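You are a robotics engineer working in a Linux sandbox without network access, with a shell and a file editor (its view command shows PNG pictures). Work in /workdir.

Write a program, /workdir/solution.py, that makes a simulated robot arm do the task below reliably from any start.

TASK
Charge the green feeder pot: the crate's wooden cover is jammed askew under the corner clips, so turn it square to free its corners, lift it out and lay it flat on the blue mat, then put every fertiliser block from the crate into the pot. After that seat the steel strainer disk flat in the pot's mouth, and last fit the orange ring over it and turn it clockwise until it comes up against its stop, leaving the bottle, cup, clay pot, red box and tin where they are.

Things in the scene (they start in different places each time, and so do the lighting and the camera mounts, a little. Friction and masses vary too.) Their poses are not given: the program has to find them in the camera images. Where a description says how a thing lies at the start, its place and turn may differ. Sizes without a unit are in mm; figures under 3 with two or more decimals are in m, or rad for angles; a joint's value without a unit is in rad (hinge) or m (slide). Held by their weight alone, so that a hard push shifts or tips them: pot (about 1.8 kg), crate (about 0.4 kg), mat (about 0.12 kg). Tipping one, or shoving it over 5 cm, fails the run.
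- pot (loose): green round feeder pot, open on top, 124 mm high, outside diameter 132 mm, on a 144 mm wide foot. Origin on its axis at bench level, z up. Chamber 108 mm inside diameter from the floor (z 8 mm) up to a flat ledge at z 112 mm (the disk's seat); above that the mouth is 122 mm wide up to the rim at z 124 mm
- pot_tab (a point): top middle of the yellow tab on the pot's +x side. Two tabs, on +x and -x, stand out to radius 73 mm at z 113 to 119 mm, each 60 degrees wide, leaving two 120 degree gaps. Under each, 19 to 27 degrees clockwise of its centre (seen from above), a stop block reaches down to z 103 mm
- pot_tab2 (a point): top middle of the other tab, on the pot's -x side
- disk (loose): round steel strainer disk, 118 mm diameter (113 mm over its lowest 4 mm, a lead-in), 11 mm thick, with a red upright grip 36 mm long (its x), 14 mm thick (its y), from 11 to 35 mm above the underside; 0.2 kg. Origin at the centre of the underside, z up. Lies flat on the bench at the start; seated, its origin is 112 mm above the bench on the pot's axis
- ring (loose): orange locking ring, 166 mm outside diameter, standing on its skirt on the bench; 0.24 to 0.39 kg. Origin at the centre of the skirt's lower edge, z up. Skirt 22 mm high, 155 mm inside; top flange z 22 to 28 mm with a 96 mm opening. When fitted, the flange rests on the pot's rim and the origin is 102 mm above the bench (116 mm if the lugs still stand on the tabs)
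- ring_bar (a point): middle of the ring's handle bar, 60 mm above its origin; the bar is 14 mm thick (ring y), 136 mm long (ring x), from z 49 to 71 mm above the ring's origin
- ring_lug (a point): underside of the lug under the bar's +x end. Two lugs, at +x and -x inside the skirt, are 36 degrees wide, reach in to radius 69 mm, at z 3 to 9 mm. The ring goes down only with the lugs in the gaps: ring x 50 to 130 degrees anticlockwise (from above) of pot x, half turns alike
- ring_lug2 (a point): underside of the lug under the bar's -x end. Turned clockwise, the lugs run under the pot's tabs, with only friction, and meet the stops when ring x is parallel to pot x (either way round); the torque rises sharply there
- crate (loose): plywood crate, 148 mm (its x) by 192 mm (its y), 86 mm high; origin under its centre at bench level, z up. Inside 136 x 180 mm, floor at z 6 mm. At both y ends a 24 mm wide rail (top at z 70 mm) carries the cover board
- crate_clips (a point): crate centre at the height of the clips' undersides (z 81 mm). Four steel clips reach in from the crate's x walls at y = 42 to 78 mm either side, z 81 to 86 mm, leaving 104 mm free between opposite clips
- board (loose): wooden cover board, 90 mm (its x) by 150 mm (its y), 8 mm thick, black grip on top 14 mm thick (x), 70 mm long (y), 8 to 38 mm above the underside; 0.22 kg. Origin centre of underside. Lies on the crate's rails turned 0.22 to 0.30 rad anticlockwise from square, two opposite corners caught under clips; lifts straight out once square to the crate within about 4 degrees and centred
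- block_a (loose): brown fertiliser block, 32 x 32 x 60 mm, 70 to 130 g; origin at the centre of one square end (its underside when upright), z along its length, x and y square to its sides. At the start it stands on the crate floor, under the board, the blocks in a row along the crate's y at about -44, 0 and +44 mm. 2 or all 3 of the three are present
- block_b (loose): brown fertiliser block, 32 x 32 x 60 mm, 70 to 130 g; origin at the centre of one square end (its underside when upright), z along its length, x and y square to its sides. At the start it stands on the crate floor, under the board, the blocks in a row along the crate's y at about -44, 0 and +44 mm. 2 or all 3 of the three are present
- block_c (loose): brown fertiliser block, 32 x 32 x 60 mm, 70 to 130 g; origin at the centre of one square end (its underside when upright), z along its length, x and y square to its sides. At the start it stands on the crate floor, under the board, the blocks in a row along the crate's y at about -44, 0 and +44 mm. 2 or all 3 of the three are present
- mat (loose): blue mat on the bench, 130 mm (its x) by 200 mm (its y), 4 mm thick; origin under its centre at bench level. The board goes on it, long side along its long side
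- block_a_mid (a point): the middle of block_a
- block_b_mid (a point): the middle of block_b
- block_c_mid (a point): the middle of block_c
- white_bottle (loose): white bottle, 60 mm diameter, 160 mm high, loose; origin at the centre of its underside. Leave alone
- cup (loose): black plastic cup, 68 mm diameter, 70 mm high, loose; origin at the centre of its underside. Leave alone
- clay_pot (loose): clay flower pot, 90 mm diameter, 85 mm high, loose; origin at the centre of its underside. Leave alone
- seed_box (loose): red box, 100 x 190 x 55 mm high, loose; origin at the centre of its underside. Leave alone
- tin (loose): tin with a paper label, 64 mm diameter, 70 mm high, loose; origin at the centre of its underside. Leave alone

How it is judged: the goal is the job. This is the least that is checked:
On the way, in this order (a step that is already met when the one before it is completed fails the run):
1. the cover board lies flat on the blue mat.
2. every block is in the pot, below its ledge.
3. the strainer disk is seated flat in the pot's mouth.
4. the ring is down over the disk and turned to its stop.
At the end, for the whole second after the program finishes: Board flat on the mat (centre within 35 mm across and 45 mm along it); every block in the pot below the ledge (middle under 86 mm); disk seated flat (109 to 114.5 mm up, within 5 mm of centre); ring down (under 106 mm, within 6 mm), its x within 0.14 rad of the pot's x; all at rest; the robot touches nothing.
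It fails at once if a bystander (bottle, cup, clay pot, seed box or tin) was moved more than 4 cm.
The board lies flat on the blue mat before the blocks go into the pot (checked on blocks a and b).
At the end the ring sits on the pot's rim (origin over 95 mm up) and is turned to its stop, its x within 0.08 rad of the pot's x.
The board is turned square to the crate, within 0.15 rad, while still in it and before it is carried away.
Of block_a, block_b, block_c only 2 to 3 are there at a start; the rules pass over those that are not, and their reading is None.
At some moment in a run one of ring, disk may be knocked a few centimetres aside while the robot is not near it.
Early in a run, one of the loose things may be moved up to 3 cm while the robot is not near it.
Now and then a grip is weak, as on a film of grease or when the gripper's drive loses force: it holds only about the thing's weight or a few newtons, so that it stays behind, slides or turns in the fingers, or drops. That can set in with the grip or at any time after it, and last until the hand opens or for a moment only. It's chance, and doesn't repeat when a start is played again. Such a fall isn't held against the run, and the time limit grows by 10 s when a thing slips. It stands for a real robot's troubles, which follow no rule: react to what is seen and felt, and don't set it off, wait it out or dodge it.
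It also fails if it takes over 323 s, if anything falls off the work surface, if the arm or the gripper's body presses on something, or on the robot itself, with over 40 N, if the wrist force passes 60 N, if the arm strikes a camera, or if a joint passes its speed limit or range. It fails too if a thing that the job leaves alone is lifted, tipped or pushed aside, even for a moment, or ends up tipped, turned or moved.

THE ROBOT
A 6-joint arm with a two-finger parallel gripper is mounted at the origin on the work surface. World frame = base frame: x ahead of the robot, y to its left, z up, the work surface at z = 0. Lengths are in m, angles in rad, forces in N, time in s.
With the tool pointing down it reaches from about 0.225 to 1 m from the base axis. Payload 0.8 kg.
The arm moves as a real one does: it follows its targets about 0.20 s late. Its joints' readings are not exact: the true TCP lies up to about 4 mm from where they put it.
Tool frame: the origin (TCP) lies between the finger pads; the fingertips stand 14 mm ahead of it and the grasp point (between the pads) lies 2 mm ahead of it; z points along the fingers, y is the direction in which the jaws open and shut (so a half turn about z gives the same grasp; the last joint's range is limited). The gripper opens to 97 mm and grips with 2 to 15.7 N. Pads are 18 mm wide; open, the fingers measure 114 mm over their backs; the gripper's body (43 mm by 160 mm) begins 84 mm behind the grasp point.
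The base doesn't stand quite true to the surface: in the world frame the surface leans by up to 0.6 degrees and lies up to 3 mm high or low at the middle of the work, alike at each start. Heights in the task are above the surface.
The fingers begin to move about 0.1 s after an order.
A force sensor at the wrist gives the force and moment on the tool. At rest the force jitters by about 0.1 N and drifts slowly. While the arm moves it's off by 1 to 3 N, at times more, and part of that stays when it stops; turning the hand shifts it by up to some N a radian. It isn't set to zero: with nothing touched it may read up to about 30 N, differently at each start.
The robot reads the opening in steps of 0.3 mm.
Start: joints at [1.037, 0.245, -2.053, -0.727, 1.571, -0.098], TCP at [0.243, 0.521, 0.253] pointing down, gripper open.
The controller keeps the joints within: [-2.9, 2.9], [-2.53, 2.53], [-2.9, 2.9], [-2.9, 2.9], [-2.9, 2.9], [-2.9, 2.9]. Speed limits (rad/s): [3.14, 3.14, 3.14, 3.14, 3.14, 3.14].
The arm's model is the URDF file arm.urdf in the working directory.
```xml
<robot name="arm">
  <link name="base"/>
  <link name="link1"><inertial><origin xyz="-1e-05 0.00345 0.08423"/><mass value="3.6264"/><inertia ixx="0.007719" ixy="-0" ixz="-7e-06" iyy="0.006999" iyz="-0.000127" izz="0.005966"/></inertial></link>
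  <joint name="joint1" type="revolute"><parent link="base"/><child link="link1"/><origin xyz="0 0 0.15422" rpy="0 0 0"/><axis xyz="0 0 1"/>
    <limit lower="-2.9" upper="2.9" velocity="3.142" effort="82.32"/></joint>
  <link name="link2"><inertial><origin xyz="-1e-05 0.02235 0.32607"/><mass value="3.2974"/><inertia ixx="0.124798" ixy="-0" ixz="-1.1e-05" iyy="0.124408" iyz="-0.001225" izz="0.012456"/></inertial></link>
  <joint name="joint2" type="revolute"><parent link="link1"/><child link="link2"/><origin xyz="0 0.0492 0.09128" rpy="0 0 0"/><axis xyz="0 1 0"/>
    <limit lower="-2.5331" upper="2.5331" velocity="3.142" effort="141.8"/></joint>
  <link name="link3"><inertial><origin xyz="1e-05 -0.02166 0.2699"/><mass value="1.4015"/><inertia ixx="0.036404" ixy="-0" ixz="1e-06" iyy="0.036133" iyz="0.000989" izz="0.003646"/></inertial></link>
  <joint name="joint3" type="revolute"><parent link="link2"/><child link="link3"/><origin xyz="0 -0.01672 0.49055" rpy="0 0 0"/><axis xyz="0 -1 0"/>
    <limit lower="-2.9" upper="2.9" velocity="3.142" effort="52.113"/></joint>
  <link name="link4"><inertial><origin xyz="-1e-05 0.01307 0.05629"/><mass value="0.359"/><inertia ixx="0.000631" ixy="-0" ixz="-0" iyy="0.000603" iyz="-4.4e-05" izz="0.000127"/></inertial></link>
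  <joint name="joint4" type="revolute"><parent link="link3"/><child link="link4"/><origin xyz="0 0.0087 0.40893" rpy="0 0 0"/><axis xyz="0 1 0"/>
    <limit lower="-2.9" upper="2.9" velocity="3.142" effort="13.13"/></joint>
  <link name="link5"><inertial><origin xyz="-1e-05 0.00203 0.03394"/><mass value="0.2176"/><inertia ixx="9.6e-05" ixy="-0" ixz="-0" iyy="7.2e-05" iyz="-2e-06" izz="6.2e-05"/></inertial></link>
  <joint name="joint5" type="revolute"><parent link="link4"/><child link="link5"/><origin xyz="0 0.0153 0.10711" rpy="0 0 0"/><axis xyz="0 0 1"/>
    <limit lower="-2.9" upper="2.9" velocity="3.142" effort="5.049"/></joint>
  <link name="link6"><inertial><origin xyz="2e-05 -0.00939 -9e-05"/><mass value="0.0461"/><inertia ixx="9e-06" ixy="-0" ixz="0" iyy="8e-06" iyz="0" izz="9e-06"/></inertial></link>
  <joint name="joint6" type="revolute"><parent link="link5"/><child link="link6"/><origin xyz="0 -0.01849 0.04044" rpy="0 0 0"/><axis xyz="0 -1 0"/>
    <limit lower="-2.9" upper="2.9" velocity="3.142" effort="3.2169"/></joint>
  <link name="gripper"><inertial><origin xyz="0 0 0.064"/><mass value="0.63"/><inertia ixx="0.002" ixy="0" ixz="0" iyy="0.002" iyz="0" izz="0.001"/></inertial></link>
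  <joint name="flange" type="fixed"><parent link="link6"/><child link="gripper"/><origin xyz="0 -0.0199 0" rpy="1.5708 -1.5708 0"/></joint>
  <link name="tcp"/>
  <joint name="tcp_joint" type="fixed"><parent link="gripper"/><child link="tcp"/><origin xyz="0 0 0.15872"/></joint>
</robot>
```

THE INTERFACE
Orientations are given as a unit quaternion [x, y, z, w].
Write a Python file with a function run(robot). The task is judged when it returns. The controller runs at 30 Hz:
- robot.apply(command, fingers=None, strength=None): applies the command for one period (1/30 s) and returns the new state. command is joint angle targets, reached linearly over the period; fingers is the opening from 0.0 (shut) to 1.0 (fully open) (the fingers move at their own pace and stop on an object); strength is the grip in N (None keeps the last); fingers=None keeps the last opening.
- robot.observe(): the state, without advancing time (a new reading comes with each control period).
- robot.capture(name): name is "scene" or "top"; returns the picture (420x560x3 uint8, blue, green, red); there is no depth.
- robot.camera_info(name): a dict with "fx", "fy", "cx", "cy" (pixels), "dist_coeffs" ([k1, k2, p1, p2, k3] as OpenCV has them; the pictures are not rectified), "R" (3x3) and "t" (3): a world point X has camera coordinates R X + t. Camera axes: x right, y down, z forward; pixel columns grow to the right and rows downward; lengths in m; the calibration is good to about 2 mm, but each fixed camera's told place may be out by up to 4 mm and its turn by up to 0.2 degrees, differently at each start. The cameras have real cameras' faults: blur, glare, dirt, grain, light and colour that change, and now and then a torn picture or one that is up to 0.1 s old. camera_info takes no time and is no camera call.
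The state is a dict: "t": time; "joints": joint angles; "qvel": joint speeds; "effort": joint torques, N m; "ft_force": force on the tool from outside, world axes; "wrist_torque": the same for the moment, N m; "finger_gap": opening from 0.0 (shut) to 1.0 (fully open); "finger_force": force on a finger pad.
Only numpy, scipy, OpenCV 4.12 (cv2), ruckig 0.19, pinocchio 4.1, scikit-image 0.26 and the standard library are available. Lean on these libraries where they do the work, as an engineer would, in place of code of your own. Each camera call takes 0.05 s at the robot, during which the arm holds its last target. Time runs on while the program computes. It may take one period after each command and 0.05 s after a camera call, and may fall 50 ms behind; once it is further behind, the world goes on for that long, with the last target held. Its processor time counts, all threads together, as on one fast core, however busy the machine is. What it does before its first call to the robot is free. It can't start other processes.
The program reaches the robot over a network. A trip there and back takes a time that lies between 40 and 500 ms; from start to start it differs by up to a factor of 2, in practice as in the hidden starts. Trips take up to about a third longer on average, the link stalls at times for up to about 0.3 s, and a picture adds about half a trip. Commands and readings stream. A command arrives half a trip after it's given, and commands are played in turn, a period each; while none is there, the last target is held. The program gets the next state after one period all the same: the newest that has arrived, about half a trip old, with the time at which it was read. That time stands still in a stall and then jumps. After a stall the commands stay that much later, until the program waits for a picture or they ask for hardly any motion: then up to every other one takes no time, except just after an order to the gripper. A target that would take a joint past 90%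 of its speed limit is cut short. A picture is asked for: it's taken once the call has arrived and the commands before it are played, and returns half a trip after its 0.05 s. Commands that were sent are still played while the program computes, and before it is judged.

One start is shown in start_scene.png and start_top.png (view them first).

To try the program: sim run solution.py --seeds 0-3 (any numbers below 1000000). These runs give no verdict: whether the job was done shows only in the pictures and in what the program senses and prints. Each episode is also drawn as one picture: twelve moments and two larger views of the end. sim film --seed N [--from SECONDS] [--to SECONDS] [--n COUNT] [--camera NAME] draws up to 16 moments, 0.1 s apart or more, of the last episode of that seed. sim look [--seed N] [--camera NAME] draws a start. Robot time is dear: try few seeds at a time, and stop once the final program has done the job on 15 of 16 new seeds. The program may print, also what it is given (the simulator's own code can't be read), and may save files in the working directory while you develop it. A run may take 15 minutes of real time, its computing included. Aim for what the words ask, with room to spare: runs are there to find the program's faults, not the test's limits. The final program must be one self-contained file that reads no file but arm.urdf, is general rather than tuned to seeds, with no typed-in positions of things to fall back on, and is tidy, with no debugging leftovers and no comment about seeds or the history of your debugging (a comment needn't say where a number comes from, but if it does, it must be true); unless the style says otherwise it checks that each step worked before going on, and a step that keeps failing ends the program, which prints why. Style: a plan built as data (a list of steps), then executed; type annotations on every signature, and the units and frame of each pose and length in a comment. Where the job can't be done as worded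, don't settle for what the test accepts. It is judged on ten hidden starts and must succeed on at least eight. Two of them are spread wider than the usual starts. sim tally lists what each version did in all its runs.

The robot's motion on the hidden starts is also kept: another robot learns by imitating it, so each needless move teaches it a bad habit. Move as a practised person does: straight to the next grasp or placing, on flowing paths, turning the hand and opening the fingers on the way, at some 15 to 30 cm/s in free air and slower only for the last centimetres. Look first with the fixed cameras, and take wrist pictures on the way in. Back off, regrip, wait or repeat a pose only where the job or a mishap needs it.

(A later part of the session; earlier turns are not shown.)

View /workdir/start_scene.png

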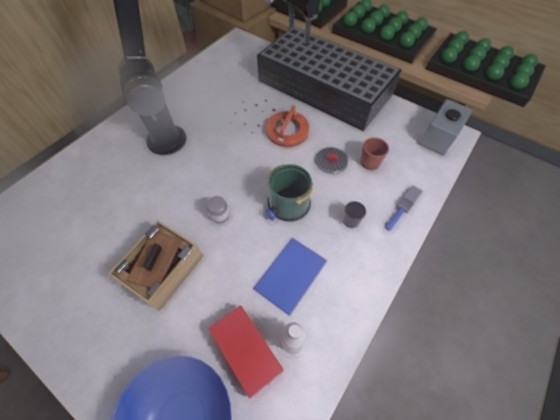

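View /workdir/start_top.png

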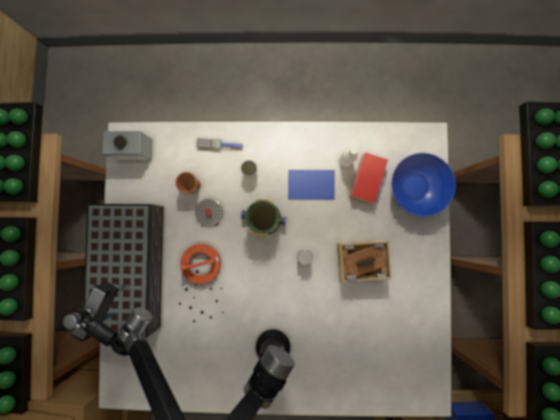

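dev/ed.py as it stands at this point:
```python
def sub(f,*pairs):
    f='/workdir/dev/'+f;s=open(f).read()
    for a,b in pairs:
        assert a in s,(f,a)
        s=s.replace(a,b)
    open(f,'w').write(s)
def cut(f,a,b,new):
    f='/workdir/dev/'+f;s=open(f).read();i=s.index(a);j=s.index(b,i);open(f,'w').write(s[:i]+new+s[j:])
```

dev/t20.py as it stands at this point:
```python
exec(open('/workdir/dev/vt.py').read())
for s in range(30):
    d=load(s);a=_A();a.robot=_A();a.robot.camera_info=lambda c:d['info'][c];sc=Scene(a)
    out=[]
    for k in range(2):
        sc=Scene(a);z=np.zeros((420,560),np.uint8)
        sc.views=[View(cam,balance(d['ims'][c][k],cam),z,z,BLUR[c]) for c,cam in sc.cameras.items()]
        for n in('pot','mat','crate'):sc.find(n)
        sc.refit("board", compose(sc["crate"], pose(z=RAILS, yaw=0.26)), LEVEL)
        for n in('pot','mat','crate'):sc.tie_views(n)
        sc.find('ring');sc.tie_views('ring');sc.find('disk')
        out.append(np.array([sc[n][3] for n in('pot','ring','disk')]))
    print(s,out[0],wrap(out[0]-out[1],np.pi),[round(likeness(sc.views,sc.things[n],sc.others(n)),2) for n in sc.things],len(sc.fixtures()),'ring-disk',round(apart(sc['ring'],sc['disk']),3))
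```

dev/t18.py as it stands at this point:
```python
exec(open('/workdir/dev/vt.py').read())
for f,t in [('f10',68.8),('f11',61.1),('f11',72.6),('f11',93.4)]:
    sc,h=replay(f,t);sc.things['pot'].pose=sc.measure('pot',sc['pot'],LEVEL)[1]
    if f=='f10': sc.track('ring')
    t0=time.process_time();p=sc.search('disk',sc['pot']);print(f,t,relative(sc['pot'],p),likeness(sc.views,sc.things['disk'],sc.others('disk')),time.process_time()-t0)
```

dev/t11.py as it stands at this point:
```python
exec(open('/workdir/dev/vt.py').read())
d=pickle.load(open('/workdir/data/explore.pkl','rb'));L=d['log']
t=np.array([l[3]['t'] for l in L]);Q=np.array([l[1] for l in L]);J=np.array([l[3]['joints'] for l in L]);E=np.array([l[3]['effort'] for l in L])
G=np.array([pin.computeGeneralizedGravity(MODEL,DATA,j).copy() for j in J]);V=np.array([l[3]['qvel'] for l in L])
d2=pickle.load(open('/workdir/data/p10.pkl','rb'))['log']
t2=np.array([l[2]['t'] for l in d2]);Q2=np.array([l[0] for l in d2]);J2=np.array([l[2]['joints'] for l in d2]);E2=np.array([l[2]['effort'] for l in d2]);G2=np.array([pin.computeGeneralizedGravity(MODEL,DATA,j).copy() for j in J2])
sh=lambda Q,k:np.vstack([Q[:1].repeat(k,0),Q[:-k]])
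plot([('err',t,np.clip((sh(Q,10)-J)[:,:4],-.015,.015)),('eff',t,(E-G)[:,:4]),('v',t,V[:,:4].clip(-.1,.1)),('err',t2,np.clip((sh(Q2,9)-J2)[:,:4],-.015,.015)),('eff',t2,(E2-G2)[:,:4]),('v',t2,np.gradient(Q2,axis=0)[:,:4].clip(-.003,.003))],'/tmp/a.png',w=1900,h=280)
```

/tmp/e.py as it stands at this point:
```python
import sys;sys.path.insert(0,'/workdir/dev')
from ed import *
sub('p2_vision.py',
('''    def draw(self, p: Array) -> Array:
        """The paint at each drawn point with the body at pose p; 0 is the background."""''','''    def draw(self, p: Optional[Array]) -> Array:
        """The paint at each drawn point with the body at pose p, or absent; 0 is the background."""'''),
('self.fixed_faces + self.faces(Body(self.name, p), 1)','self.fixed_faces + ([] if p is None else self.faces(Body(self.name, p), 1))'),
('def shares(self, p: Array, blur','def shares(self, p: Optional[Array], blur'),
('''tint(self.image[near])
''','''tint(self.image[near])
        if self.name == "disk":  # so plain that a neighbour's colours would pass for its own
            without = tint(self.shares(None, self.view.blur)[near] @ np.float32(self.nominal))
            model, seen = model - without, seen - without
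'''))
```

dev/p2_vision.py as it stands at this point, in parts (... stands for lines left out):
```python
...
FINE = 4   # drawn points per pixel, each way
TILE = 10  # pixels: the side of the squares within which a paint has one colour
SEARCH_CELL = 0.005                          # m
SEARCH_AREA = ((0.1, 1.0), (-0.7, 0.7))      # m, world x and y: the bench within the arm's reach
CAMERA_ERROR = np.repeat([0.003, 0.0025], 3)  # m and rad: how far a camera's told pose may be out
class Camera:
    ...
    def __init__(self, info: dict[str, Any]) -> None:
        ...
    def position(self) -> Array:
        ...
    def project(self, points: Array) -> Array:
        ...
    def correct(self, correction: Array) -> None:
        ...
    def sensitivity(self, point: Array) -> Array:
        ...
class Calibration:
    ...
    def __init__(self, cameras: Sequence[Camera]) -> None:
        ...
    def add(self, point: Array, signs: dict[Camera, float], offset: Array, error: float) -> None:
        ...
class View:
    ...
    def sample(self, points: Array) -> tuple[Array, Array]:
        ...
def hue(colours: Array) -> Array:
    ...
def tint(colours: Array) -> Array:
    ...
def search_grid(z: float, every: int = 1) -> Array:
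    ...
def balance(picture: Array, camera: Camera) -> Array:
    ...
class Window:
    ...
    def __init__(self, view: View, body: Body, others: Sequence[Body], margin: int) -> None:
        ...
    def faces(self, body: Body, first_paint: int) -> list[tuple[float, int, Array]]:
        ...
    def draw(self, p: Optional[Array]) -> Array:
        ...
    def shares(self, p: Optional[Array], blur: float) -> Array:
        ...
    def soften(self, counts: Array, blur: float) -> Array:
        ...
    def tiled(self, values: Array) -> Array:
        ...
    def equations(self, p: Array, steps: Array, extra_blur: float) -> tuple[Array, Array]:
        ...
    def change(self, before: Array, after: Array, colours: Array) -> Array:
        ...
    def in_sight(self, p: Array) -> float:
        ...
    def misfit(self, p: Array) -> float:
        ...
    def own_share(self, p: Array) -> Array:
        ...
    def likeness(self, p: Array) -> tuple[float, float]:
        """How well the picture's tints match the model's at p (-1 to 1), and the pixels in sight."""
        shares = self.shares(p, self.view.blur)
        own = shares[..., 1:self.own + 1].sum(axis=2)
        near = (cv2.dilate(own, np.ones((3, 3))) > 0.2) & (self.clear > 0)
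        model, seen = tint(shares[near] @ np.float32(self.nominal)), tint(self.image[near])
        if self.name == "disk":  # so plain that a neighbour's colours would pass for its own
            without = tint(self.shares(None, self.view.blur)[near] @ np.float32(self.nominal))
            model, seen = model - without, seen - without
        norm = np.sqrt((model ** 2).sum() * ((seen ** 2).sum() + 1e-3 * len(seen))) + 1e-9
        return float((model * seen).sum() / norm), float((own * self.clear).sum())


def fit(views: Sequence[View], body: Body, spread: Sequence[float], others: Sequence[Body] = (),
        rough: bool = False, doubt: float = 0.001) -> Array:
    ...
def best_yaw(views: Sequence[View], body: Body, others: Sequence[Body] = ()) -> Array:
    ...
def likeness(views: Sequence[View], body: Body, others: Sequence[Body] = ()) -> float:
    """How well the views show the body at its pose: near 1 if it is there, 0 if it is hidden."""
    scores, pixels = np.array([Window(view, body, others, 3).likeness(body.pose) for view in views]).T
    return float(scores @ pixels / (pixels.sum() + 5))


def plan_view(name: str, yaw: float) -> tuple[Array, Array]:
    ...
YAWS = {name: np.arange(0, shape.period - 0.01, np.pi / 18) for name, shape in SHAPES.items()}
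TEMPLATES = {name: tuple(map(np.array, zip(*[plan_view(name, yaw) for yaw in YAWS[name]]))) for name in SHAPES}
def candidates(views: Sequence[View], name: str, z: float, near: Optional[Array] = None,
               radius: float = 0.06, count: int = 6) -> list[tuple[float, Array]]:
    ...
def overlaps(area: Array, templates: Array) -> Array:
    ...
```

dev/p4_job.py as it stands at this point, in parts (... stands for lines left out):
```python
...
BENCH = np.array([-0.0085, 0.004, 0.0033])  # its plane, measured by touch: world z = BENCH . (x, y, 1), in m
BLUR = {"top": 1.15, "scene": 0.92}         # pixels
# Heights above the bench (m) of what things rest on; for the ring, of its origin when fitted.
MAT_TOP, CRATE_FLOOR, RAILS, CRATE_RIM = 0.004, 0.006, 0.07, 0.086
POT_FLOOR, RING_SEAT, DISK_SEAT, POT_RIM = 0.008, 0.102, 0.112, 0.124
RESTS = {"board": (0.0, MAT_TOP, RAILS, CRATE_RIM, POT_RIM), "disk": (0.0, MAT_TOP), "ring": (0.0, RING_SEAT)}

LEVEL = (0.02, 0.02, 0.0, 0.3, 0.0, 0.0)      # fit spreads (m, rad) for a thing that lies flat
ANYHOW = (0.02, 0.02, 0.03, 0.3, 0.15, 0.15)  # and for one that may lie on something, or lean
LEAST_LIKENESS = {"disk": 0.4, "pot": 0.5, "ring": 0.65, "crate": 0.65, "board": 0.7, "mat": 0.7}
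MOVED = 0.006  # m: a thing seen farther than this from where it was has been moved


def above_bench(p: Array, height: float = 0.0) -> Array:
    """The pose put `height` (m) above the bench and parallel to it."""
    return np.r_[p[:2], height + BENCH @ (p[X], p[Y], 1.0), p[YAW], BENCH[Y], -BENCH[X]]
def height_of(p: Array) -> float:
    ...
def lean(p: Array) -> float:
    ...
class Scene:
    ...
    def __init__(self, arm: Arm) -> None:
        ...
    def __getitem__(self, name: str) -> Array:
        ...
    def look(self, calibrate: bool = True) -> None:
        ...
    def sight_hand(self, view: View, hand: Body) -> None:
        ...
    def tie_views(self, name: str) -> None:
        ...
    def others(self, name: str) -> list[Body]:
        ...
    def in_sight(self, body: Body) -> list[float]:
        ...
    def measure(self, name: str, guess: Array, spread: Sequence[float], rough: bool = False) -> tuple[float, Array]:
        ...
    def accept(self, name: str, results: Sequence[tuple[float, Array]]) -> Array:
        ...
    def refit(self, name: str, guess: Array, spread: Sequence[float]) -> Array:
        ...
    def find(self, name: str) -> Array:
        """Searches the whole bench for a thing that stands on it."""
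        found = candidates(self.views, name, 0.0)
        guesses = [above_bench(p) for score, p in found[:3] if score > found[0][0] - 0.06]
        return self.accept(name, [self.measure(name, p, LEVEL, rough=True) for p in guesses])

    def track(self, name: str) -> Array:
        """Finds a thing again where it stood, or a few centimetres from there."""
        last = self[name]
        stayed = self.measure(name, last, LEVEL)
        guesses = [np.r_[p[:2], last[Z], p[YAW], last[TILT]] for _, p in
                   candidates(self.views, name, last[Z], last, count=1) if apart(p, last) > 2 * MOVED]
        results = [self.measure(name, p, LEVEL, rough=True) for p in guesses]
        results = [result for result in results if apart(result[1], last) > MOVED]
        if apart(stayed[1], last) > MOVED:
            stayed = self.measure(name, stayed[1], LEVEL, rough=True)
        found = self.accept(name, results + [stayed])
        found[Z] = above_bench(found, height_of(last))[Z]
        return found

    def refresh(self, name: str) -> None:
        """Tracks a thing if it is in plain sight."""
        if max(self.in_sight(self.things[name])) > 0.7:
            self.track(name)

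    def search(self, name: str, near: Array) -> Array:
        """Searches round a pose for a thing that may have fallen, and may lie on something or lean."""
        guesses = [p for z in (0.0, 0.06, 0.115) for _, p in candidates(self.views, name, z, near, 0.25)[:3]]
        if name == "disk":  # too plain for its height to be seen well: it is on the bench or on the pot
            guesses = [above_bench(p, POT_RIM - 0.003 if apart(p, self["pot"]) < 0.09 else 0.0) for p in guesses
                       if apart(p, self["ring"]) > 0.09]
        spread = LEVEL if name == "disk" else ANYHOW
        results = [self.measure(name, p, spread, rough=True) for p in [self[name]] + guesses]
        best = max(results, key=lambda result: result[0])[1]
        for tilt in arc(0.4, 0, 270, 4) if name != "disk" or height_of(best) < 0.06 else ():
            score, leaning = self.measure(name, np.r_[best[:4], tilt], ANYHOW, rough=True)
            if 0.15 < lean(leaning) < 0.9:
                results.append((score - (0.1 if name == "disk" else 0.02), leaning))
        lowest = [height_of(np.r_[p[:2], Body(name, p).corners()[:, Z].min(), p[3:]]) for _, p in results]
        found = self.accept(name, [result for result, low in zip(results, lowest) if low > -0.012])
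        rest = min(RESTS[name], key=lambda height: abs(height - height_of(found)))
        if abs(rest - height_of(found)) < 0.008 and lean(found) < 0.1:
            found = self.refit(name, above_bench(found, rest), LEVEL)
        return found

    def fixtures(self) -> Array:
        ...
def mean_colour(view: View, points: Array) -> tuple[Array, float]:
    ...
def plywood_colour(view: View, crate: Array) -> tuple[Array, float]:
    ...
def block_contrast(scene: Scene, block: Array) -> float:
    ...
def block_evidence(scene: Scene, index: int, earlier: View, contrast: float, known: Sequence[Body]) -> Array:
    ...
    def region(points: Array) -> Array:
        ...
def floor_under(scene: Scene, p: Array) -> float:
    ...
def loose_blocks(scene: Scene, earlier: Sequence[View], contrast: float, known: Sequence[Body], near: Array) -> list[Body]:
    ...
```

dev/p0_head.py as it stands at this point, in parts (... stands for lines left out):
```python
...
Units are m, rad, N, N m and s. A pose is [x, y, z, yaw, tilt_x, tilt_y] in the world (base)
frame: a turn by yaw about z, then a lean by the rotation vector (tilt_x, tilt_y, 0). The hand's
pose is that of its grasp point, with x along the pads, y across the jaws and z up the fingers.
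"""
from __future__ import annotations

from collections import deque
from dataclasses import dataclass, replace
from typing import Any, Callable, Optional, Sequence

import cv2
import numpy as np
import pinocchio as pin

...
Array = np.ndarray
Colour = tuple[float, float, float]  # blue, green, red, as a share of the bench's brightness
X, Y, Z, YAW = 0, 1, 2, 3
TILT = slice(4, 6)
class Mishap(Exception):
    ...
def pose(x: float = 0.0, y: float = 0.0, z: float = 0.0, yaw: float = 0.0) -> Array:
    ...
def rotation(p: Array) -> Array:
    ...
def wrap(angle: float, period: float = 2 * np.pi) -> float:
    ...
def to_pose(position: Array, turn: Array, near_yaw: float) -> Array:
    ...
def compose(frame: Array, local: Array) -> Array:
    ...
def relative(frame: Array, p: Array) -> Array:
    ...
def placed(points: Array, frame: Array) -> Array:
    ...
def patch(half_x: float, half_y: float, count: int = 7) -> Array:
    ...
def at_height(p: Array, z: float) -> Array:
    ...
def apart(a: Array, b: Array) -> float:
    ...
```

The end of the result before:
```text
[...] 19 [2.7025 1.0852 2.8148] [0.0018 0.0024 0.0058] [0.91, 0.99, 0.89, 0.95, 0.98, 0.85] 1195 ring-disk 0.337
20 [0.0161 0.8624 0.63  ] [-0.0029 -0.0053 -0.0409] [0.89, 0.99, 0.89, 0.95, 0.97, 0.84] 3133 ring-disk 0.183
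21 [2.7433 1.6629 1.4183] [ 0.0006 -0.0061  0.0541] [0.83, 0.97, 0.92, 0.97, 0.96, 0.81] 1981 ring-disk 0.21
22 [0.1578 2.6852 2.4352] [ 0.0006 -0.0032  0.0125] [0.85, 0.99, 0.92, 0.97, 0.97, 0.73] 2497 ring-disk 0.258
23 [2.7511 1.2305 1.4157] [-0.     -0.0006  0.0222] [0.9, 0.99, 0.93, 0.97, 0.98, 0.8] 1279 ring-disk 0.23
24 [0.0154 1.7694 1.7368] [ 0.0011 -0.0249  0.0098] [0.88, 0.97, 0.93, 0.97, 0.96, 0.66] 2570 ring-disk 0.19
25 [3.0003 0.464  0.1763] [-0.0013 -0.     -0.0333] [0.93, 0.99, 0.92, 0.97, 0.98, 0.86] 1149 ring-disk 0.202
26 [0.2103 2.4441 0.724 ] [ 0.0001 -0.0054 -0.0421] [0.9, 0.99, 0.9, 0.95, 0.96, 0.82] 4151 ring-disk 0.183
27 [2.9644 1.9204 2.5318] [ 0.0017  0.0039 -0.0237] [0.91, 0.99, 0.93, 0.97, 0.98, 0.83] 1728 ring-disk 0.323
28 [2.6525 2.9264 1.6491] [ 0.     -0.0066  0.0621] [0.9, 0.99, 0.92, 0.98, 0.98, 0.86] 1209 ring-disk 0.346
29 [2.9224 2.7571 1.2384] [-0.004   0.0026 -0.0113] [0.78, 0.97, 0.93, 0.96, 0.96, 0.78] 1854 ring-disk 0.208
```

```bash
cd /workdir; cat > dev/t21.py <<'E'
exec(open('/workdir/dev/vt.py').read())
rows=[]
for s,k in ((0,0),(0,1),(5,0)):
    d=load(s);a=_A();a.robot=_A();a.robot.camera_info=lambda c:d['info'][c]
    sc=Scene(a);z=np.zeros((420,560),np.uint8)
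    sc.views=[View(cam,balance(d['ims'][c][k],cam),z,z,BLUR[c]) for c,cam in sc.cameras.items()]
    for n in('pot','mat','crate'):sc.find(n)
    sc.refit("board", compose(sc["crate"], pose(z=RAILS, yaw=0.26)), LEVEL)
    for n in('pot','mat','crate'):sc.tie_views(n)
    sc.find('ring');sc.tie_views('ring');sc.find('disk');print(sc['disk'],[likeness([v],sc.things['disk']) for v in sc.views])
    rows.append(np.hstack([show(sc.views,sc.things['disk'],sc.others('disk'),300),cv2.resize(d['ims']['top'][k],(400,300))]))
cv2.imwrite('/tmp/a.png',np.vstack(rows))
E
python dev/t21.py
```

View /tmp/a.png

```text
[0.4632 0.2277 0.0003 1.7192 0.004  0.0085] [0.6584016044049209, 0.374506326472154]
[ 0.6708  0.4542 -0.0007  0.4627  0.004   0.0085] [0.4052627307548363, 0.4391087843754192]
[0.4299 0.166  0.0003 1.9792 0.004  0.0085] [0.7553803275026464, 0.26505159738599954]
```

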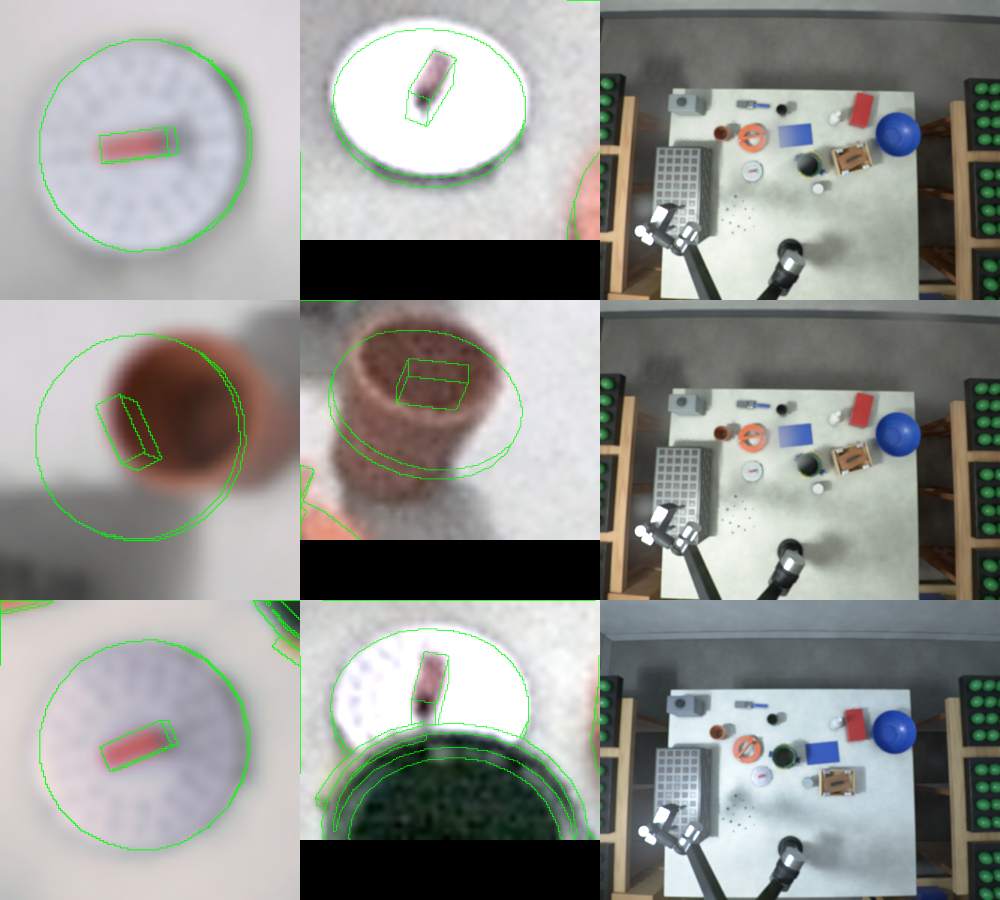

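```bash
cd /workdir; cat > /tmp/e.py <<'E'
import sys;sys.path.insert(0,'/workdir/dev')
from ed import *
sub('p2_vision.py',
('''        if self.name == "disk":  # so plain that a neighbour's colours would pass for its own
            without = tint(self.shares(None, self.view.blur)[near] @ np.float32(self.nominal))
            model, seen = model - without, seen - without
''','''        if self.name == "disk" and near.any():  # steel takes on any colour: only the grip's redness tells
            without = tint(self.shares(None, self.view.blur)[near] @ np.float32(self.nominal))
            model, seen = (model - without)[:, 0], (seen - without)[:, 0]
            model, seen = model - model.mean(), seen - seen.mean()
'''),("1e-3 * len(seen))","3e-4 * seen.size)"))
E
python /tmp/e.py; python dev/t18.py; cat > dev/t22.py <<'E'
exec(open('/workdir/dev/vt.py').read())
for s in range(30):
    d=load(s);a=_A();a.robot=_A();a.robot.camera_info=lambda c:d['info'][c];sc=Scene(a)
    for k in range(2):
        sc=Scene(a);z=np.zeros((420,560),np.uint8)
        sc.views=[View(cam,balance(d['ims'][c][k],cam),z,z,BLUR[c]) for c,cam in sc.cameras.items()]
        for n in('pot','mat','crate'):sc.find(n)
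        sc.refit("board", compose(sc["crate"], pose(z=RAILS, yaw=0.26)), LEVEL)
        for n in('pot','mat','crate'):sc.tie_views(n)
        sc.find('ring');sc.tie_views('ring')
        print(s,k,[(round(c,2),round(likeness(sc.views,Body('disk',above_bench(p)),sc.others('')),2),round(sc.measure('disk',above_bench(p),LEVEL,True)[0],2)) for c,p in candidates(sc.views,'disk',0.,count=8)])
E
python dev/t22.py
```

```text
f10 68.8 [-0.0013  0.0038  0.1211 -0.5269  0.     -0.    ] 0.8061733608033816 1.120340471
f11 61.1 [-0.0001 -0.0023  0.1213 -0.2635 -0.     -0.    ] 0.8246945416903825 1.6030828160000006
f11 72.6 [-0.0008 -0.0003  0.121  -0.292  -0.     -0.    ] 0.8208017551723967 1.0946379090000011
f11 93.4 [-0.0012  0.0015  0.1213 -0.2427  0.     -0.    ] 0.8171035903155497 1.6341037830000005
0 0 [(0.44, 0.79, 0.78), (0.39, 0.37, 0.36), (0.38, -0.56, 0.12), (0.37, 0.15, 0.15), (0.36, -0.51, 0.04), (0.36, -0.64, -0.46), (0.35, -0.63, -0.32), (0.32, 0.26, 0.21)]
0 1 [(0.41, 0.74, 0.74), (0.39, 0.37, 0.31), (0.38, -0.55, 0.12), (0.36, 0.14, 0.15), (0.36, -0.52, 0.04), (0.36, -0.65, -0.43), (0.34, -0.66, -0.69), (0.32, 0.25, 0.2)]
1 0 [(0.78, 0.95, 0.95), (0.39, -0.46, -0.59), (0.39, -0.4, 0.31), (0.38, -0.4, -0.09), (0.36, 0.34, 0.32), (0.36, -0.54, 0.03), (0.34, 0.28, 0.28), (0.33, 0.27, 0.24)]
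1 1 [(0.79, 0.95, 0.94), (0.39, -0.46, -0.56), (0.39, -0.39, 0.32), (0.38, -0.4, -0.1), (0.37, 0.34, 0.32), (0.36, -0.38, -0.02), (0.34, 0.28, 0.28), (0.33, 0.27, 0.26)]
2 0 [(0.76, 0.92, 0.84), (0.41, 0.42, 0.4), (0.39, -0.38, 0.2), (0.35, -0.13, -0.19), (0.35, -0.55, -0.49), (0.34, 0.27, 0.19), (0.33, 0.28, 0.19), (0.33, -0.5, -0.39)]
2 1 [(0.76, 0.92, 0.83), (0.4, 0.33, 0.34), (0.39, -0.39, 0.2), (0.37, -0.45, -0.02), (0.35, -0.12, -0.03), (0.35, -0.55, -0.53), (0.34, 0.28, 0.21), (0.33, 0.27, 0.19)]
3 0 [(0.74, 0.84, 0.89), (0.39, 0.5, 0.47), (0.38, -0.39, 0.04), (0.36, -0.23, -0.01), (0.36, -0.45, -0.56), (0.34, -0.37, -0.17), (0.33, 0.38, 0.31), (0.33, 0.26, 0.26)]
3 1 [(0.73, 0.9, 0.89), (0.39, 0.49, 0.48), (0.38, -0.36, -0.06), (0.36, -0.24, 0.12), (0.36, -0.49, -0.55), (0.34, -0.37, -0.32), (0.33, 0.38, 0.32), (0.33, 0.26, 0.13)]
4 0 [(0.73, 0.9, 0.94), (0.39, 0.38, 0.35), (0.39, -0.52, -0.05), (0.39, -0.46, -0.0), (0.38, -0.42, -0.03), (0.37, -0.33, 0.14), (0.35, 0.17, 0.1), (0.32, 0.26, 0.23)]
4 1 [(0.73, 0.9, 0.94), (0.39, 0.38, 0.36), (0.39, -0.48, 0.13), (0.39, -0.46, -0.35), (0.38, -0.4, 0.14), (0.37, -0.33, 0.18), (0.35, 0.17, 0.1), (0.32, 0.26, 0.23)]
5 0 [(0.53, 0.81, 0.82), (0.38, -0.53, 0.09), (0.38, 0.36, 0.27), (0.37, -0.4, 0.07), (0.36, -0.58, 0.14), (0.36, -0.66, -0.64), (0.33, 0.28, 0.17), (0.33, 0.27, 0.16)]
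5 1 [(0.54, 0.81, 0.82), (0.39, 0.4, 0.26), (0.37, -0.39, 0.07), (0.37, -0.54, 0.06), (0.36, -0.58, -0.0), (0.35, -0.65, -0.64), (0.34, 0.28, 0.17), (0.33, 0.27, 0.16)]
6 0 [(0.74, 0.91, 0.94), (0.4, 0.39, 0.35), (0.39, -0.32, 0.03), (0.38, -0.25, 0.25), (0.36, -0.16, 0.06), (0.33, 0.27, 0.25), (0.32, 0.26, 0.17), (0.3, -0.04, -0.39)]
6 1 [(0.73, 0.92, 0.94), (0.38, -0.34, 0.09), (0.38, 0.37, 0.34), (0.38, -0.28, 0.26), (0.37, -0.21, 0.04), (0.36, -0.16, -0.02), (0.33, 0.26, 0.22), (0.32, 0.25, 0.19)]
7 0 [(0.74, 0.86, 0.96), (0.39, -0.43, 0.22), (0.39, 0.4, 0.35), (0.38, -0.27, 0.31), (0.37, -0.39, -0.41), (0.33, 0.28, 0.16), (0.33, 0.27, 0.25), (0.29, -0.11, 0.07)]
7 1 [(0.74, 0.86, 0.95), (0.39, -0.42, 0.21), (0.39, 0.41, 0.35), (0.38, -0.26, 0.34), (0.37, -0.38, -0.38), (0.33, 0.28, 0.16), (0.33, 0.27, 0.25), (0.29, -0.11, 0.07)]
8 0 [(0.76, 0.94, 0.93), (0.39, -0.1, -0.46), (0.38, 0.36, 0.35), (0.38, -0.04, 0.26), (0.38, -0.1, 0.05), (0.33, 0.26, 0.25), (0.32, 0.25, 0.16), (0.3, 0.04, -0.18)]
8 1 [(0.77, 0.94, 0.93), (0.39, -0.1, -0.41), (0.38, 0.37, 0.32), (0.38, -0.09, -0.16), (0.38, -0.0, -0.02), (0.38, -0.1, 0.07), (0.33, 0.26, 0.25), (0.32, 0.25, 0.16)]
9 0 [(0.64, 0.87, 0.83), (0.43, -0.48, -0.17), (0.42, -0.34, 0.14), (0.41, 0.43, 0.4), (0.35, 0.41, 0.43), (0.33, 0.28, 0.17), (0.33, -0.58, -0.6), (0.32, 0.26, 0.2)]
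9 1 [(0.65, 0.88, 0.85), (0.42, -0.44, -0.26), (0.42, -0.52, 0.1), (0.41, 0.42, 0.38), (0.34, 0.36, 0.36), (0.33, 0.28, 0.18), (0.32, 0.26, 0.2), (0.32, -0.46, -0.61)]
10 0 [(0.73, 0.95, 0.92), (0.4, 0.4, 0.38), (0.39, -0.44, 0.21), (0.39, -0.47, 0.1), (0.37, -0.53, -0.02), (0.36, 0.15, 0.13), (0.36, -0.38, 0.2), (0.32, 0.26, 0.15)]
10 1 [(0.73, 0.95, 0.92), (0.4, 0.4, 0.36), (0.39, -0.43, 0.22), (0.39, -0.47, 0.05), (0.37, -0.53, 0.08), (0.36, 0.15, 0.12), (0.36, -0.4, 0.2), (0.32, 0.26, 0.15)]
11 0 [(0.75, 0.91, 0.96), (0.39, -0.4, -0.13), (0.38, -0.56, -0.02), (0.38, 0.38, 0.38), (0.37, -0.56, -0.46), (0.36, -0.47, 0.21), (0.33, 0.28, 0.24), (0.32, 0.25, 0.17)]
11 1 [(0.74, 0.9, 0.96), (0.38, -0.48, -0.14), (0.38, -0.54, 0.02), (0.38, 0.38, 0.39), (0.36, -0.56, 0.11), (0.36, -0.47, 0.12), (0.33, 0.28, 0.26), (0.32, 0.25, 0.17)]
12 0 [(0.75, 0.92, 0.95), (0.38, -0.38, -0.54), (0.37, -0.41, -0.37), (0.37, -0.29, -0.01), (0.37, -0.34, -0.35), (0.36, 0.36, 0.36), (0.33, 0.27, 0.2), (0.33, 0.26, 0.23)]
12 1 [(0.75, 0.92, 0.95), (0.38, -0.39, -0.54), (0.38, -0.41, -0.38), (0.37, -0.3, 0.01), (0.37, -0.35, -0.33), (0.36, 0.36, 0.36), (0.33, 0.27, 0.2), (0.33, 0.26, 0.22)]
13 0 [(0.72, 0.82, 0.85), (0.39, -0.55, -0.14), (0.38, 0.37, 0.31), (0.38, -0.6, 0.13), (0.37, -0.53, -0.2), (0.35, 0.45, 0.35), (0.33, 0.27, 0.24), (0.33, 0.26, 0.26)]
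13 1 [(0.72, 0.82, 0.85), (0.39, -0.54, -0.07), (0.39, 0.38, 0.34), (0.38, -0.59, 0.15), (0.37, -0.57, -0.19), (0.34, 0.43, 0.36), (0.33, 0.27, 0.25), (0.32, 0.26, 0.2)]
14 0 [(0.76, 0.94, 0.95), (0.39, -0.53, 0.11), (0.38, -0.5, -0.32), (0.37, 0.33, 0.31), (0.37, -0.39, -0.04), (0.36, 0.46, 0.34), (0.34, 0.28, 0.2), (0.32, 0.27, 0.25)]
14 1 [(0.77, 0.94, 0.95), (0.39, -0.57, 0.07), (0.38, 0.37, 0.32), (0.38, -0.4, -0.02), (0.37, -0.5, -0.43), (0.36, 0.46, 0.32), (0.34, 0.28, 0.21), (0.32, 0.28, 0.26)]
15 0 [(0.71, 0.94, 0.96), (0.38, -0.55, -0.28), (0.38, -0.52, -0.51), (0.37, -0.37, -0.12), (0.37, -0.49, 0.15), (0.36, 0.35, 0.35), (0.35, 0.29, 0.22), (0.34, 0.28, 0.16)]
15 1 [(0.71, 0.95, 0.95), (0.38, -0.49, 0.17), (0.38, -0.57, -0.31), (0.37, -0.37, -0.14), (0.37, -0.48, 0.19), (0.36, 0.35, 0.35), (0.35, 0.29, 0.21), (0.34, 0.28, 0.16)]
16 0 [(0.72, 0.9, 0.94), (0.38, -0.41, 0.25), (0.38, -0.3, -0.24), (0.38, -0.48, 0.16), (0.37, -0.41, -0.29), (0.36, 0.33, 0.31), (0.35, 0.14, 0.13), (0.32, 0.26, 0.23)]
16 1 [(0.73, 0.9, 0.94), (0.39, -0.38, 0.27), (0.37, -0.45, -0.36), (0.37, -0.29, 0.16), (0.37, -0.41, -0.26), (0.36, 0.34, 0.29), (0.35, 0.12, 0.08), (0.34, 0.4, 0.35)]
17 0 [(0.72, 0.84, 0.81), (0.39, 0.38, 0.31), (0.37, -0.56, 0.18), (0.36, -0.39, -0.06), (0.36, -0.47, -0.38), (0.34, -0.64, -0.52), (0.33, 0.28, 0.2), (0.32, 0.25, 0.22)]
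17 1 [(0.72, 0.84, 0.81), (0.39, 0.37, 0.3), (0.37, -0.59, -0.34), (0.37, -0.39, -0.05), (0.36, -0.47, -0.32), (0.33, -0.64, -0.26), (0.33, 0.28, 0.2), (0.32, 0.25, 0.22)]
18 0 [(0.66, 0.89, 0.93), (0.39, 0.4, 0.36), (0.38, -0.43, -0.05), (0.38, -0.49, -0.38), (0.36, -0.47, -0.6), (0.34, -0.55, 0.3), (0.33, 0.26, 0.18), (0.32, 0.25, 0.15)]
18 1 [(0.68, 0.9, 0.93), (0.39, 0.4, 0.36), (0.38, -0.46, -0.35), (0.38, -0.46, -0.01), (0.36, -0.46, -0.57), (0.35, -0.39, -0.03), (0.33, 0.26, 0.15), (0.32, 0.25, 0.15)]
19 0 [(0.75, 0.89, 0.95), (0.38, -0.53, -0.03), (0.38, -0.56, -0.57), (0.38, -0.52, 0.03), (0.37, -0.4, 0.18), (0.36, 0.34, 0.33), (0.34, 0.29, 0.2), (0.33, 0.28, 0.18)]
19 1 [(0.75, 0.89, 0.95), (0.38, -0.53, -0.04), (0.38, -0.57, -0.58), (0.38, -0.52, 0.01), (0.37, -0.41, 0.13), (0.36, 0.34, 0.33), (0.34, 0.29, 0.2), (0.33, 0.27, 0.18)]
20 0 [(0.69, 0.88, 0.95), (0.39, 0.39, 0.37), (0.39, -0.51, -0.15), (0.38, -0.41, 0.05), (0.38, -0.22, -0.01), (0.37, -0.46, -0.48), (0.33, 0.28, 0.24), (0.31, -0.33, -0.05)]
20 1 [(0.72, 0.9, 0.94), (0.39, -0.51, -0.31), (0.39, -0.46, 0.01), (0.39, 0.38, 0.37), (0.39, -0.27, 0.03), (0.37, -0.52, -0.49), (0.34, 0.38, 0.33), (0.33, 0.28, 0.24)]
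21 0 [(0.72, 0.91, 0.93), (0.39, -0.49, 0.27), (0.38, -0.53, -0.37), (0.38, -0.45, -0.28), (0.37, -0.49, -0.5), (0.37, 0.36, 0.32), (0.33, 0.31, 0.26), (0.33, 0.3, 0.19)]
21 1 [(0.72, 0.91, 0.93), (0.39, -0.49, 0.29), (0.38, -0.52, 0.03), (0.38, -0.45, 0.2), (0.37, -0.48, -0.11), (0.37, 0.35, 0.33), (0.33, 0.3, 0.19), (0.33, 0.29, 0.24)]
22 0 [(0.73, 0.92, 0.85), (0.41, 0.41, 0.36), (0.39, -0.3, 0.29), (0.38, -0.36, -0.48), (0.37, -0.11, -0.27), (0.36, -0.26, -0.07), (0.33, 0.28, 0.18), (0.32, 0.26, 0.2)]
22 1 [(0.73, 0.91, 0.84), (0.41, 0.41, 0.37), (0.39, -0.3, 0.3), (0.37, -0.37, -0.48), (0.37, -0.11, -0.26), (0.36, -0.27, -0.04), (0.33, 0.28, 0.18), (0.32, 0.24, 0.2)]
23 0 [(0.71, 0.89, 0.94), (0.37, -0.36, 0.41), (0.37, -0.43, -0.41), (0.37, -0.45, -0.28), (0.37, 0.36, 0.35), (0.37, -0.3, -0.02), (0.34, 0.23, 0.09), (0.34, 0.26, 0.21)]
23 1 [(0.71, 0.89, 0.94), (0.37, -0.35, 0.42), (0.37, -0.43, -0.42), (0.37, -0.41, -0.19), (0.37, 0.36, 0.35), (0.37, -0.31, -0.04), (0.34, 0.26, 0.2), (0.32, 0.22, 0.06)]
24 0 [(0.58, 0.86, 0.85), (0.45, 0.44, 0.37), (0.38, -0.29, 0.29), (0.36, -0.34, 0.15), (0.36, -0.39, -0.57), (0.36, -0.19, 0.32), (0.33, 0.27, 0.17), (0.33, 0.25, 0.21)]
24 1 [(0.58, 0.86, 0.85), (0.45, 0.44, 0.37), (0.38, -0.29, 0.3), (0.37, -0.37, 0.04), (0.36, -0.4, -0.58), (0.36, -0.2, 0.3), (0.33, 0.27, 0.17), (0.33, 0.25, 0.21)]
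25 0 [(0.74, 0.94, 0.94), (0.38, -0.54, -0.51), (0.38, -0.49, -0.42), (0.37, -0.54, -0.24), (0.37, 0.32, 0.34), (0.36, -0.49, -0.1), (0.33, 0.28, 0.24), (0.3, 0.26, 0.24)]
25 1 [(0.74, 0.95, 0.95), (0.38, -0.55, -0.49), (0.38, -0.48, -0.43), (0.38, -0.55, -0.25), (0.36, 0.34, 0.35), (0.36, -0.48, -0.11), (0.33, 0.27, 0.24), (0.3, 0.26, 0.22)]
26 0 [(0.72, 0.89, 0.93), (0.39, -0.43, -0.35), (0.38, -0.44, -0.02), (0.38, 0.36, 0.35), (0.37, -0.35, 0.21), (0.37, -0.29, 0.23), (0.33, 0.27, 0.23), (0.32, 0.25, 0.15)]
26 1 [(0.72, 0.89, 0.93), (0.39, -0.43, -0.4), (0.39, -0.45, -0.05), (0.38, 0.36, 0.35), (0.37, -0.36, 0.21), (0.37, -0.29, 0.24), (0.33, 0.27, 0.23), (0.32, 0.25, 0.15)]
27 0 [(0.77, 0.94, 0.92), (0.38, 0.39, 0.35), (0.37, -0.5, 0.28), (0.37, -0.51, -0.59), (0.36, -0.46, 0.24), (0.36, -0.18, -0.03), (0.33, 0.28, 0.26), (0.32, 0.26, 0.17)]
27 1 [(0.77, 0.94, 0.93), (0.39, 0.39, 0.36), (0.38, -0.49, 0.27), (0.37, -0.45, 0.25), (0.36, -0.18, -0.02), (0.33, 0.28, 0.26), (0.32, 0.26, 0.17), (0.3, -0.19, -0.55)]
28 0 [(0.76, 0.9, 0.95), (0.39, 0.36, 0.37), (0.38, -0.33, 0.21), (0.37, -0.22, -0.03), (0.36, -0.24, 0.2), (0.36, -0.29, -0.15), (0.33, 0.27, 0.22), (0.31, -0.28, -0.02)]
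28 1 [(0.76, 0.9, 0.96), (0.38, 0.39, 0.36), (0.38, -0.35, 0.16), (0.37, -0.23, -0.02), (0.36, -0.23, 0.19), (0.36, -0.27, -0.06), (0.33, 0.27, 0.22), (0.31, -0.25, -0.03)]
29 0 [(0.75, 0.93, 0.88), (0.4, -0.47, 0.03), (0.38, -0.39, -0.16), (0.38, -0.34, -0.43), (0.37, -0.49, -0.31), (0.36, 0.33, 0.23), (0.35, 0.39, 0.21), (0.33, 0.29, 0.26)]
29 1 [(0.75, 0.93, 0.88), (0.4, -0.47, 0.01), (0.38, -0.35, -0.44), (0.38, -0.39, -0.03), (0.37, -0.48, -0.37), (0.36, 0.32, 0.21), (0.35, 0.39, 0.2), (0.33, 0.29, 0.27)]
```

```bash
cd /workdir; cat > /tmp/e.py <<'E'
import sys;sys.path.insert(0,'/workdir/dev')
from ed import *
sub('p2_vision.py',
('(-1 to 1), and the pixels in sight."""','(-1 to 1), and how much tint is in sight."""'),
('float((own * self.clear).sum())\n\n\ndef fit','float((model ** 2).sum())\n\n\ndef fit'),
('''    scores, pixels = np.array([Window(view, body, others, 3).likeness(body.pose) for view in views]).T
    return float(scores @ pixels / (pixels.sum() + 5))''','''    scores, weights = np.array([Window(view, body, others, 3).likeness(body.pose) for view in views]).T
    return float(scores @ weights / (weights.sum() + 0.1))'''))
sub('p4_job.py',
('''        found = candidates(self.views, name, 0.0)
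        guesses = [above_bench(p) for score, p in found[:3] if score > found[0][0] - 0.06]
        return self.accept(name, [self.measure(name, p, LEVEL, rough=True) for p in guesses])
''','''        guesses = [above_bench(p) for _, p in candidates(self.views, name, 0.0, count=12 if name == "disk" else 4)]
        return self.accept(name, [self.measure(name, p, LEVEL, rough=True) for p in self.likeliest(name, guesses, 1)])

    def likeliest(self, name: str, guesses: Sequence[Array], count: int) -> list[Array]:
        """The few among some poses at which the views look most like a thing."""
        return sorted(guesses, key=lambda p: -likeness(self.views, Body(name, p), self.others(name)))[:count]
'''),
('''candidates(self.views, name, last[Z], last, count=1) if apart(p, last) > 2 * MOVED]
        results = [self.measure(name, p, LEVEL, rough=True) for p in guesses]''','''candidates(self.views, name, last[Z], last, 0.08, count=2) if apart(p, last) > 2 * MOVED]
        results = [self.measure(name, p, LEVEL, rough=True) for p in self.likeliest(name, guesses, 1) if stayed[0] < 0.93]'''),
('candidates(self.views, name, z, near, 0.25)[:3]]','candidates(self.views, name, z, near, 0.25)]'),
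('''0.09 else 0.0) for p in guesses
                       if apart(p, self["ring"]) > 0.09]''','''0.09 else 0.0) for p in guesses]'''),
('for p in [self[name]] + guesses]','for p in self.likeliest(name, [self[name]] + guesses, 4)]'),
('"disk": 0.4','"disk": 0.55'),
('''        """Tracks a thing if it is in plain sight."""
        if max(self.in_sight(self.things[name])) > 0.7:
            self.track(name)''','''        """Tracks a thing if it is in plain sight; otherwise it is taken to be where it was."""
        if max(self.in_sight(self.things[name])) > 0.7:
            with suppress(Mishap):
                self.track(name)'''))
sub('p0_head.py',('from dataclasses','from contextlib import suppress\nfrom dataclasses'))
E
python /tmp/e.py; python dev/t18.py; python dev/t20.py | cut -d']' -f1,2,3 | awk '{print}' | head -30; cat > dev/t23.py <<'E'
exec(open('/workdir/dev/vt.py').read())
for f in ('f9','f10','f11','f12'):
    sc,h=replay(f,200)
    for st,vs,h in sc.hist:
        sc.views=vs
        if st['finger_gap']*.097<.02 and st['t']>20: break
        o=[]
        for n in('pot','mat','crate','ring','disk'):
            sc.refresh(n);o.append((round(likeness(vs,sc.things[n],sc.others(n)),2),round(max(sc.in_sight(sc.things[n])),1)))
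        print(f,round(st['t'],1),o,sc['disk'][:4])
E
python dev/t23.py
```

```text
f10 68.8 [-0.0014  0.0038  0.121  -0.5276  0.     -0.    ] 0.7696506722435184 0.8733894019999999
f11 61.1 [-0.0002 -0.0022  0.121  -0.2566 -0.     -0.    ] 0.8571186351676309 0.695380493
f11 72.6 [-0.0008 -0.0003  0.121  -0.292  -0.     -0.    ] 0.8420190990399066 0.7056172549999999
f11 93.4 [-0.0012  0.0015  0.1213 -0.2427  0.     -0.    ] 0.8492842054391142 0.6043383149999997
0 [2.6587 1.7202 1.7192] [ 0.0022  0.003  -0.0273] [0.81, 0.96, 0.91, 0.98, 0.95, 0.7
1 [0.4541 1.7254 2.3844] [ 0.0031 -0.0027 -0.0644] [0.85, 0.99, 0.93, 0.98, 0.96, 0.94
2 [2.7321 2.1043 2.7605] [ 0.0036  0.0096 -0.1801] [0.87, 0.99, 0.93, 0.97, 0.95, 0.85
3 [0.0889 3.0155 1.0604] [-0.0063  0.     -0.048 ] [0.85, 0.98, 0.92, 0.97, 0.96, 0.9
4 [2.7264 2.0891 0.3901] [0.0041 0.004  0.0113] [0.89, 0.98, 0.91, 0.96, 0.96, 0.94
5 [2.9264 2.4381 1.9792] [ 0.0003 -0.0047  0.0475] [0.85, 0.98, 0.9, 0.96, 0.94, 0.78
6 [3.0066 2.6005 2.3814] [-0.0003  0.015   0.0187] [0.87, 0.99, 0.91, 0.96, 0.97, 0.93
7 [2.8782 2.1037 0.7275] [-0.0015 -0.0008 -0.0379] [0.9, 0.99, 0.94, 0.97, 0.97, 0.95
8 [0.2889 2.0433 1.6909] [-0.0044 -0.0015  0.0666] [0.9, 0.99, 0.9, 0.96, 0.97, 0.93
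9 [0.2806 0.3905 1.7036] [0.0151 0.0032 0.0065] [0.84, 0.98, 0.9, 0.96, 0.89, 0.85
10 [2.7911 0.3864 2.6486] [ 0.0007 -0.0078  0.0395] [0.86, 0.99, 0.9, 0.97, 0.96, 0.92
11 [2.6654 0.7478 2.6196] [ 0.001  -0.0029  0.0213] [0.87, 0.97, 0.86, 0.91, 0.96, 0.96
12 [2.8026 0.4629 1.9612] [ 0.0008  0.006  -0.0039] [0.91, 0.99, 0.94, 0.98, 0.98, 0.95
13 [2.9036 0.3086 0.1964] [0.0043 0.0025 0.0244] [0.88, 0.95, 0.92, 0.97, 0.97, 0.88
14 [0.9349 2.3222 2.5509] [ 0.028   0.0005 -0.08  ] [0.81, 0.99, 0.92, 0.97, 0.98, 0.96
15 [2.6889 2.1268 1.655 ] [ 0.0007 -0.001   0.0785] [0.93, 0.99, 0.94, 0.98, 0.98, 0.95
16 [2.9884 0.2686 2.148 ] [-0.0013  0.0006  0.0565] [0.91, 0.99, 0.9, 0.98, 0.98, 0.93
17 [2.9932 2.6844 2.8383] [-0.0014  0.0127 -0.0156] [0.81, 0.99, 0.91, 0.97, 0.95, 0.79
18 [2.7088 1.6683 2.45  ] [ 0.0036  0.0033 -0.0158] [0.88, 0.98, 0.87, 0.96, 0.95, 0.93
19 [2.7025 1.0852 2.8148] [0.0018 0.0024 0.0058] [0.91, 0.99, 0.9, 0.95, 0.98, 0.95
20 [0.0161 0.8624 0.63  ] [-0.0029 -0.0053 -0.0409] [0.89, 0.99, 0.9, 0.96, 0.98, 0.94
21 [2.7433 1.6629 1.4183] [ 0.0006 -0.0061  0.0541] [0.81, 0.97, 0.92, 0.98, 0.96, 0.93
22 [0.1578 2.6852 2.4352] [ 0.0006 -0.0032  0.0125] [0.84, 0.99, 0.92, 0.97, 0.97, 0.85
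23 [2.7511 1.2305 1.4157] [-0.     -0.0006  0.0222] [0.9, 0.99, 0.93, 0.97, 0.98, 0.95
24 [0.0154 1.7694 1.7368] [ 0.0011 -0.0249  0.0098] [0.87, 0.98, 0.93, 0.97, 0.96, 0.85
25 [3.0003 0.464  0.1763] [-0.0013 -0.     -0.0333] [0.93, 0.99, 0.92, 0.97, 0.98, 0.94
26 [0.2103 2.4441 0.724 ] [ 0.0001 -0.0054 -0.0421] [0.89, 0.99, 0.9, 0.96, 0.96, 0.94
27 [2.9644 1.9204 2.5318] [ 0.0017  0.0039 -0.0237] [0.9, 0.99, 0.93, 0.98, 0.98, 0.93
28 [2.6525 2.9264 1.6491] [ 0.     -0.0066  0.0621] [0.9, 0.99, 0.92, 0.98, 0.98, 0.95
29 [2.9224 2.7571 1.2384] [-0.004   0.0026 -0.0113] [0.77, 0.97, 0.93, 0.96, 0.96, 0.88
f9 0.4 [(0.83, 1.0), (0.98, 1.0), (0.9, 1.0), (0.9, 1.0), (0.85, 1.0)] [ 0.6691  0.249  -0.0014  1.6883]
f9 5.6 [(0.83, 1.0), (0.98, 1.0), (0.9, 0.8), (0.84, 1.0), (0.82, 1.0)] [ 0.669   0.2484 -0.0014  1.7234]
f9 7.3 [(0.83, 1.0), (0.98, 1.0), (0.88, 0.7), (0.86, 1.0), (0.84, 1.0)] [ 0.669   0.2486 -0.0014  1.7184]
f9 11.9 [(0.83, 1.0), (0.35, 0.6), (0.87, 1.0), (0.86, 1.0), (0.84, 1.0)] [ 0.669   0.2489 -0.0014  1.693 ]
f9 15.6 [(0.84, 1.0), (0.24, 1.0), (0.86, 0.8), (0.86, 1.0), (0.83, 1.0)] [ 0.669   0.2488 -0.0014  1.7149]
f9 20.5 [(0.79, 0.7), (0.22, 1.0), (0.88, 1.0), (0.82, 1.0), (0.85, 1.0)] [ 0.669   0.2485 -0.0014  1.7191]
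f10 0.4 [(0.86, 1.0), (0.99, 1.0), (0.9, 1.0), (0.97, 1.0), (0.92, 1.0)] [ 0.5732  0.3003 -0.0003  2.6639]
f10 5.5 [(0.86, 1.0), (0.99, 1.0), (0.88, 0.8), (0.96, 1.0), (0.92, 1.0)] [ 0.573   0.3005 -0.0003  2.6181]
f10 7.2 [(0.86, 1.0), (0.99, 1.0), (0.87, 0.7), (0.96, 1.0), (0.92, 1.0)] [ 0.5731  0.3005 -0.0003  2.6212]
f10 11.7 [(0.9, 1.0), (0.34, 0.6), (0.89, 1.0), (0.96, 1.0), (0.92, 1.0)] [ 0.5732  0.3005 -0.0003  2.67  ]
f10 15.3 [(0.86, 1.0), (0.24, 1.0), (0.87, 0.7), (0.96, 1.0), (0.92, 1.0)] [ 0.5732  0.3004 -0.0003  2.6745]
f10 19.5 [(0.79, 0.7), (0.25, 1.0), (0.9, 1.0), (0.97, 1.0), (0.91, 1.0)] [ 0.5736  0.3005 -0.0003  2.6223]
f11 0.4 [(0.87, 1.0), (0.98, 1.0), (0.84, 1.0), (0.97, 1.0), (0.96, 1.0)] [ 0.6094  0.2984 -0.0007  2.6837]
f11 5.4 [(0.85, 1.0), (0.99, 1.0), (0.86, 0.8), (0.96, 1.0), (0.94, 1.0)] [ 0.6098  0.2975 -0.0007  2.6402]
f11 7.4 [(0.86, 1.0), (0.99, 1.0), (0.84, 0.8), (0.95, 1.0), (0.94, 1.0)] [ 0.6104  0.2969 -0.0007  2.6057]
f11 12.6 [(0.86, 0.4), (0.3, 0.6), (0.84, 1.0), (0.97, 1.0), (0.95, 1.0)] [ 0.6082  0.2984 -0.0007  2.6059]
f11 17.1 [(0.87, 1.0), (0.22, 1.0), (0.84, 0.7), (0.97, 1.0), (0.95, 1.0)] [ 0.6101  0.2976 -0.0007  2.6033]
f11 21.5 [(0.84, 0.6), (0.2, 1.0), (0.8, 1.0), (0.96, 1.0), (0.96, 1.0)] [ 0.6097  0.2984 -0.0007  2.5341]
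f12 0.4 [(0.91, 1.0), (0.99, 1.0), (0.94, 1.0), (0.98, 1.0), (0.95, 1.0)] [0.346  0.319  0.0016 1.9849]
f12 5.5 [(0.91, 1.0), (0.99, 1.0), (0.93, 0.9), (0.98, 1.0), (0.95, 1.0)] [0.3457 0.3191 0.0016 2.0162]
f12 7.2 [(0.91, 1.0), (0.99, 1.0), (0.92, 0.8), (0.98, 1.0), (0.94, 1.0)] [0.3458 0.3193 0.0016 1.9871]
f12 12.3 [(0.91, 0.4), (0.35, 0.6), (0.91, 1.0), (0.98, 1.0), (0.93, 1.0)] [0.346  0.3198 0.0016 2.039 ]
f12 16.5 [(0.91, 1.0), (0.24, 1.0), (0.91, 0.8), (0.98, 1.0), (0.94, 1.0)] [0.3457 0.3195 0.0016 1.9978]
f12 20.8 [(0.9, 0.7), (0.24, 1.0), (0.91, 1.0), (0.98, 1.0), (0.94, 1.0)] [0.3459 0.3186 0.0016 2.0182]
```

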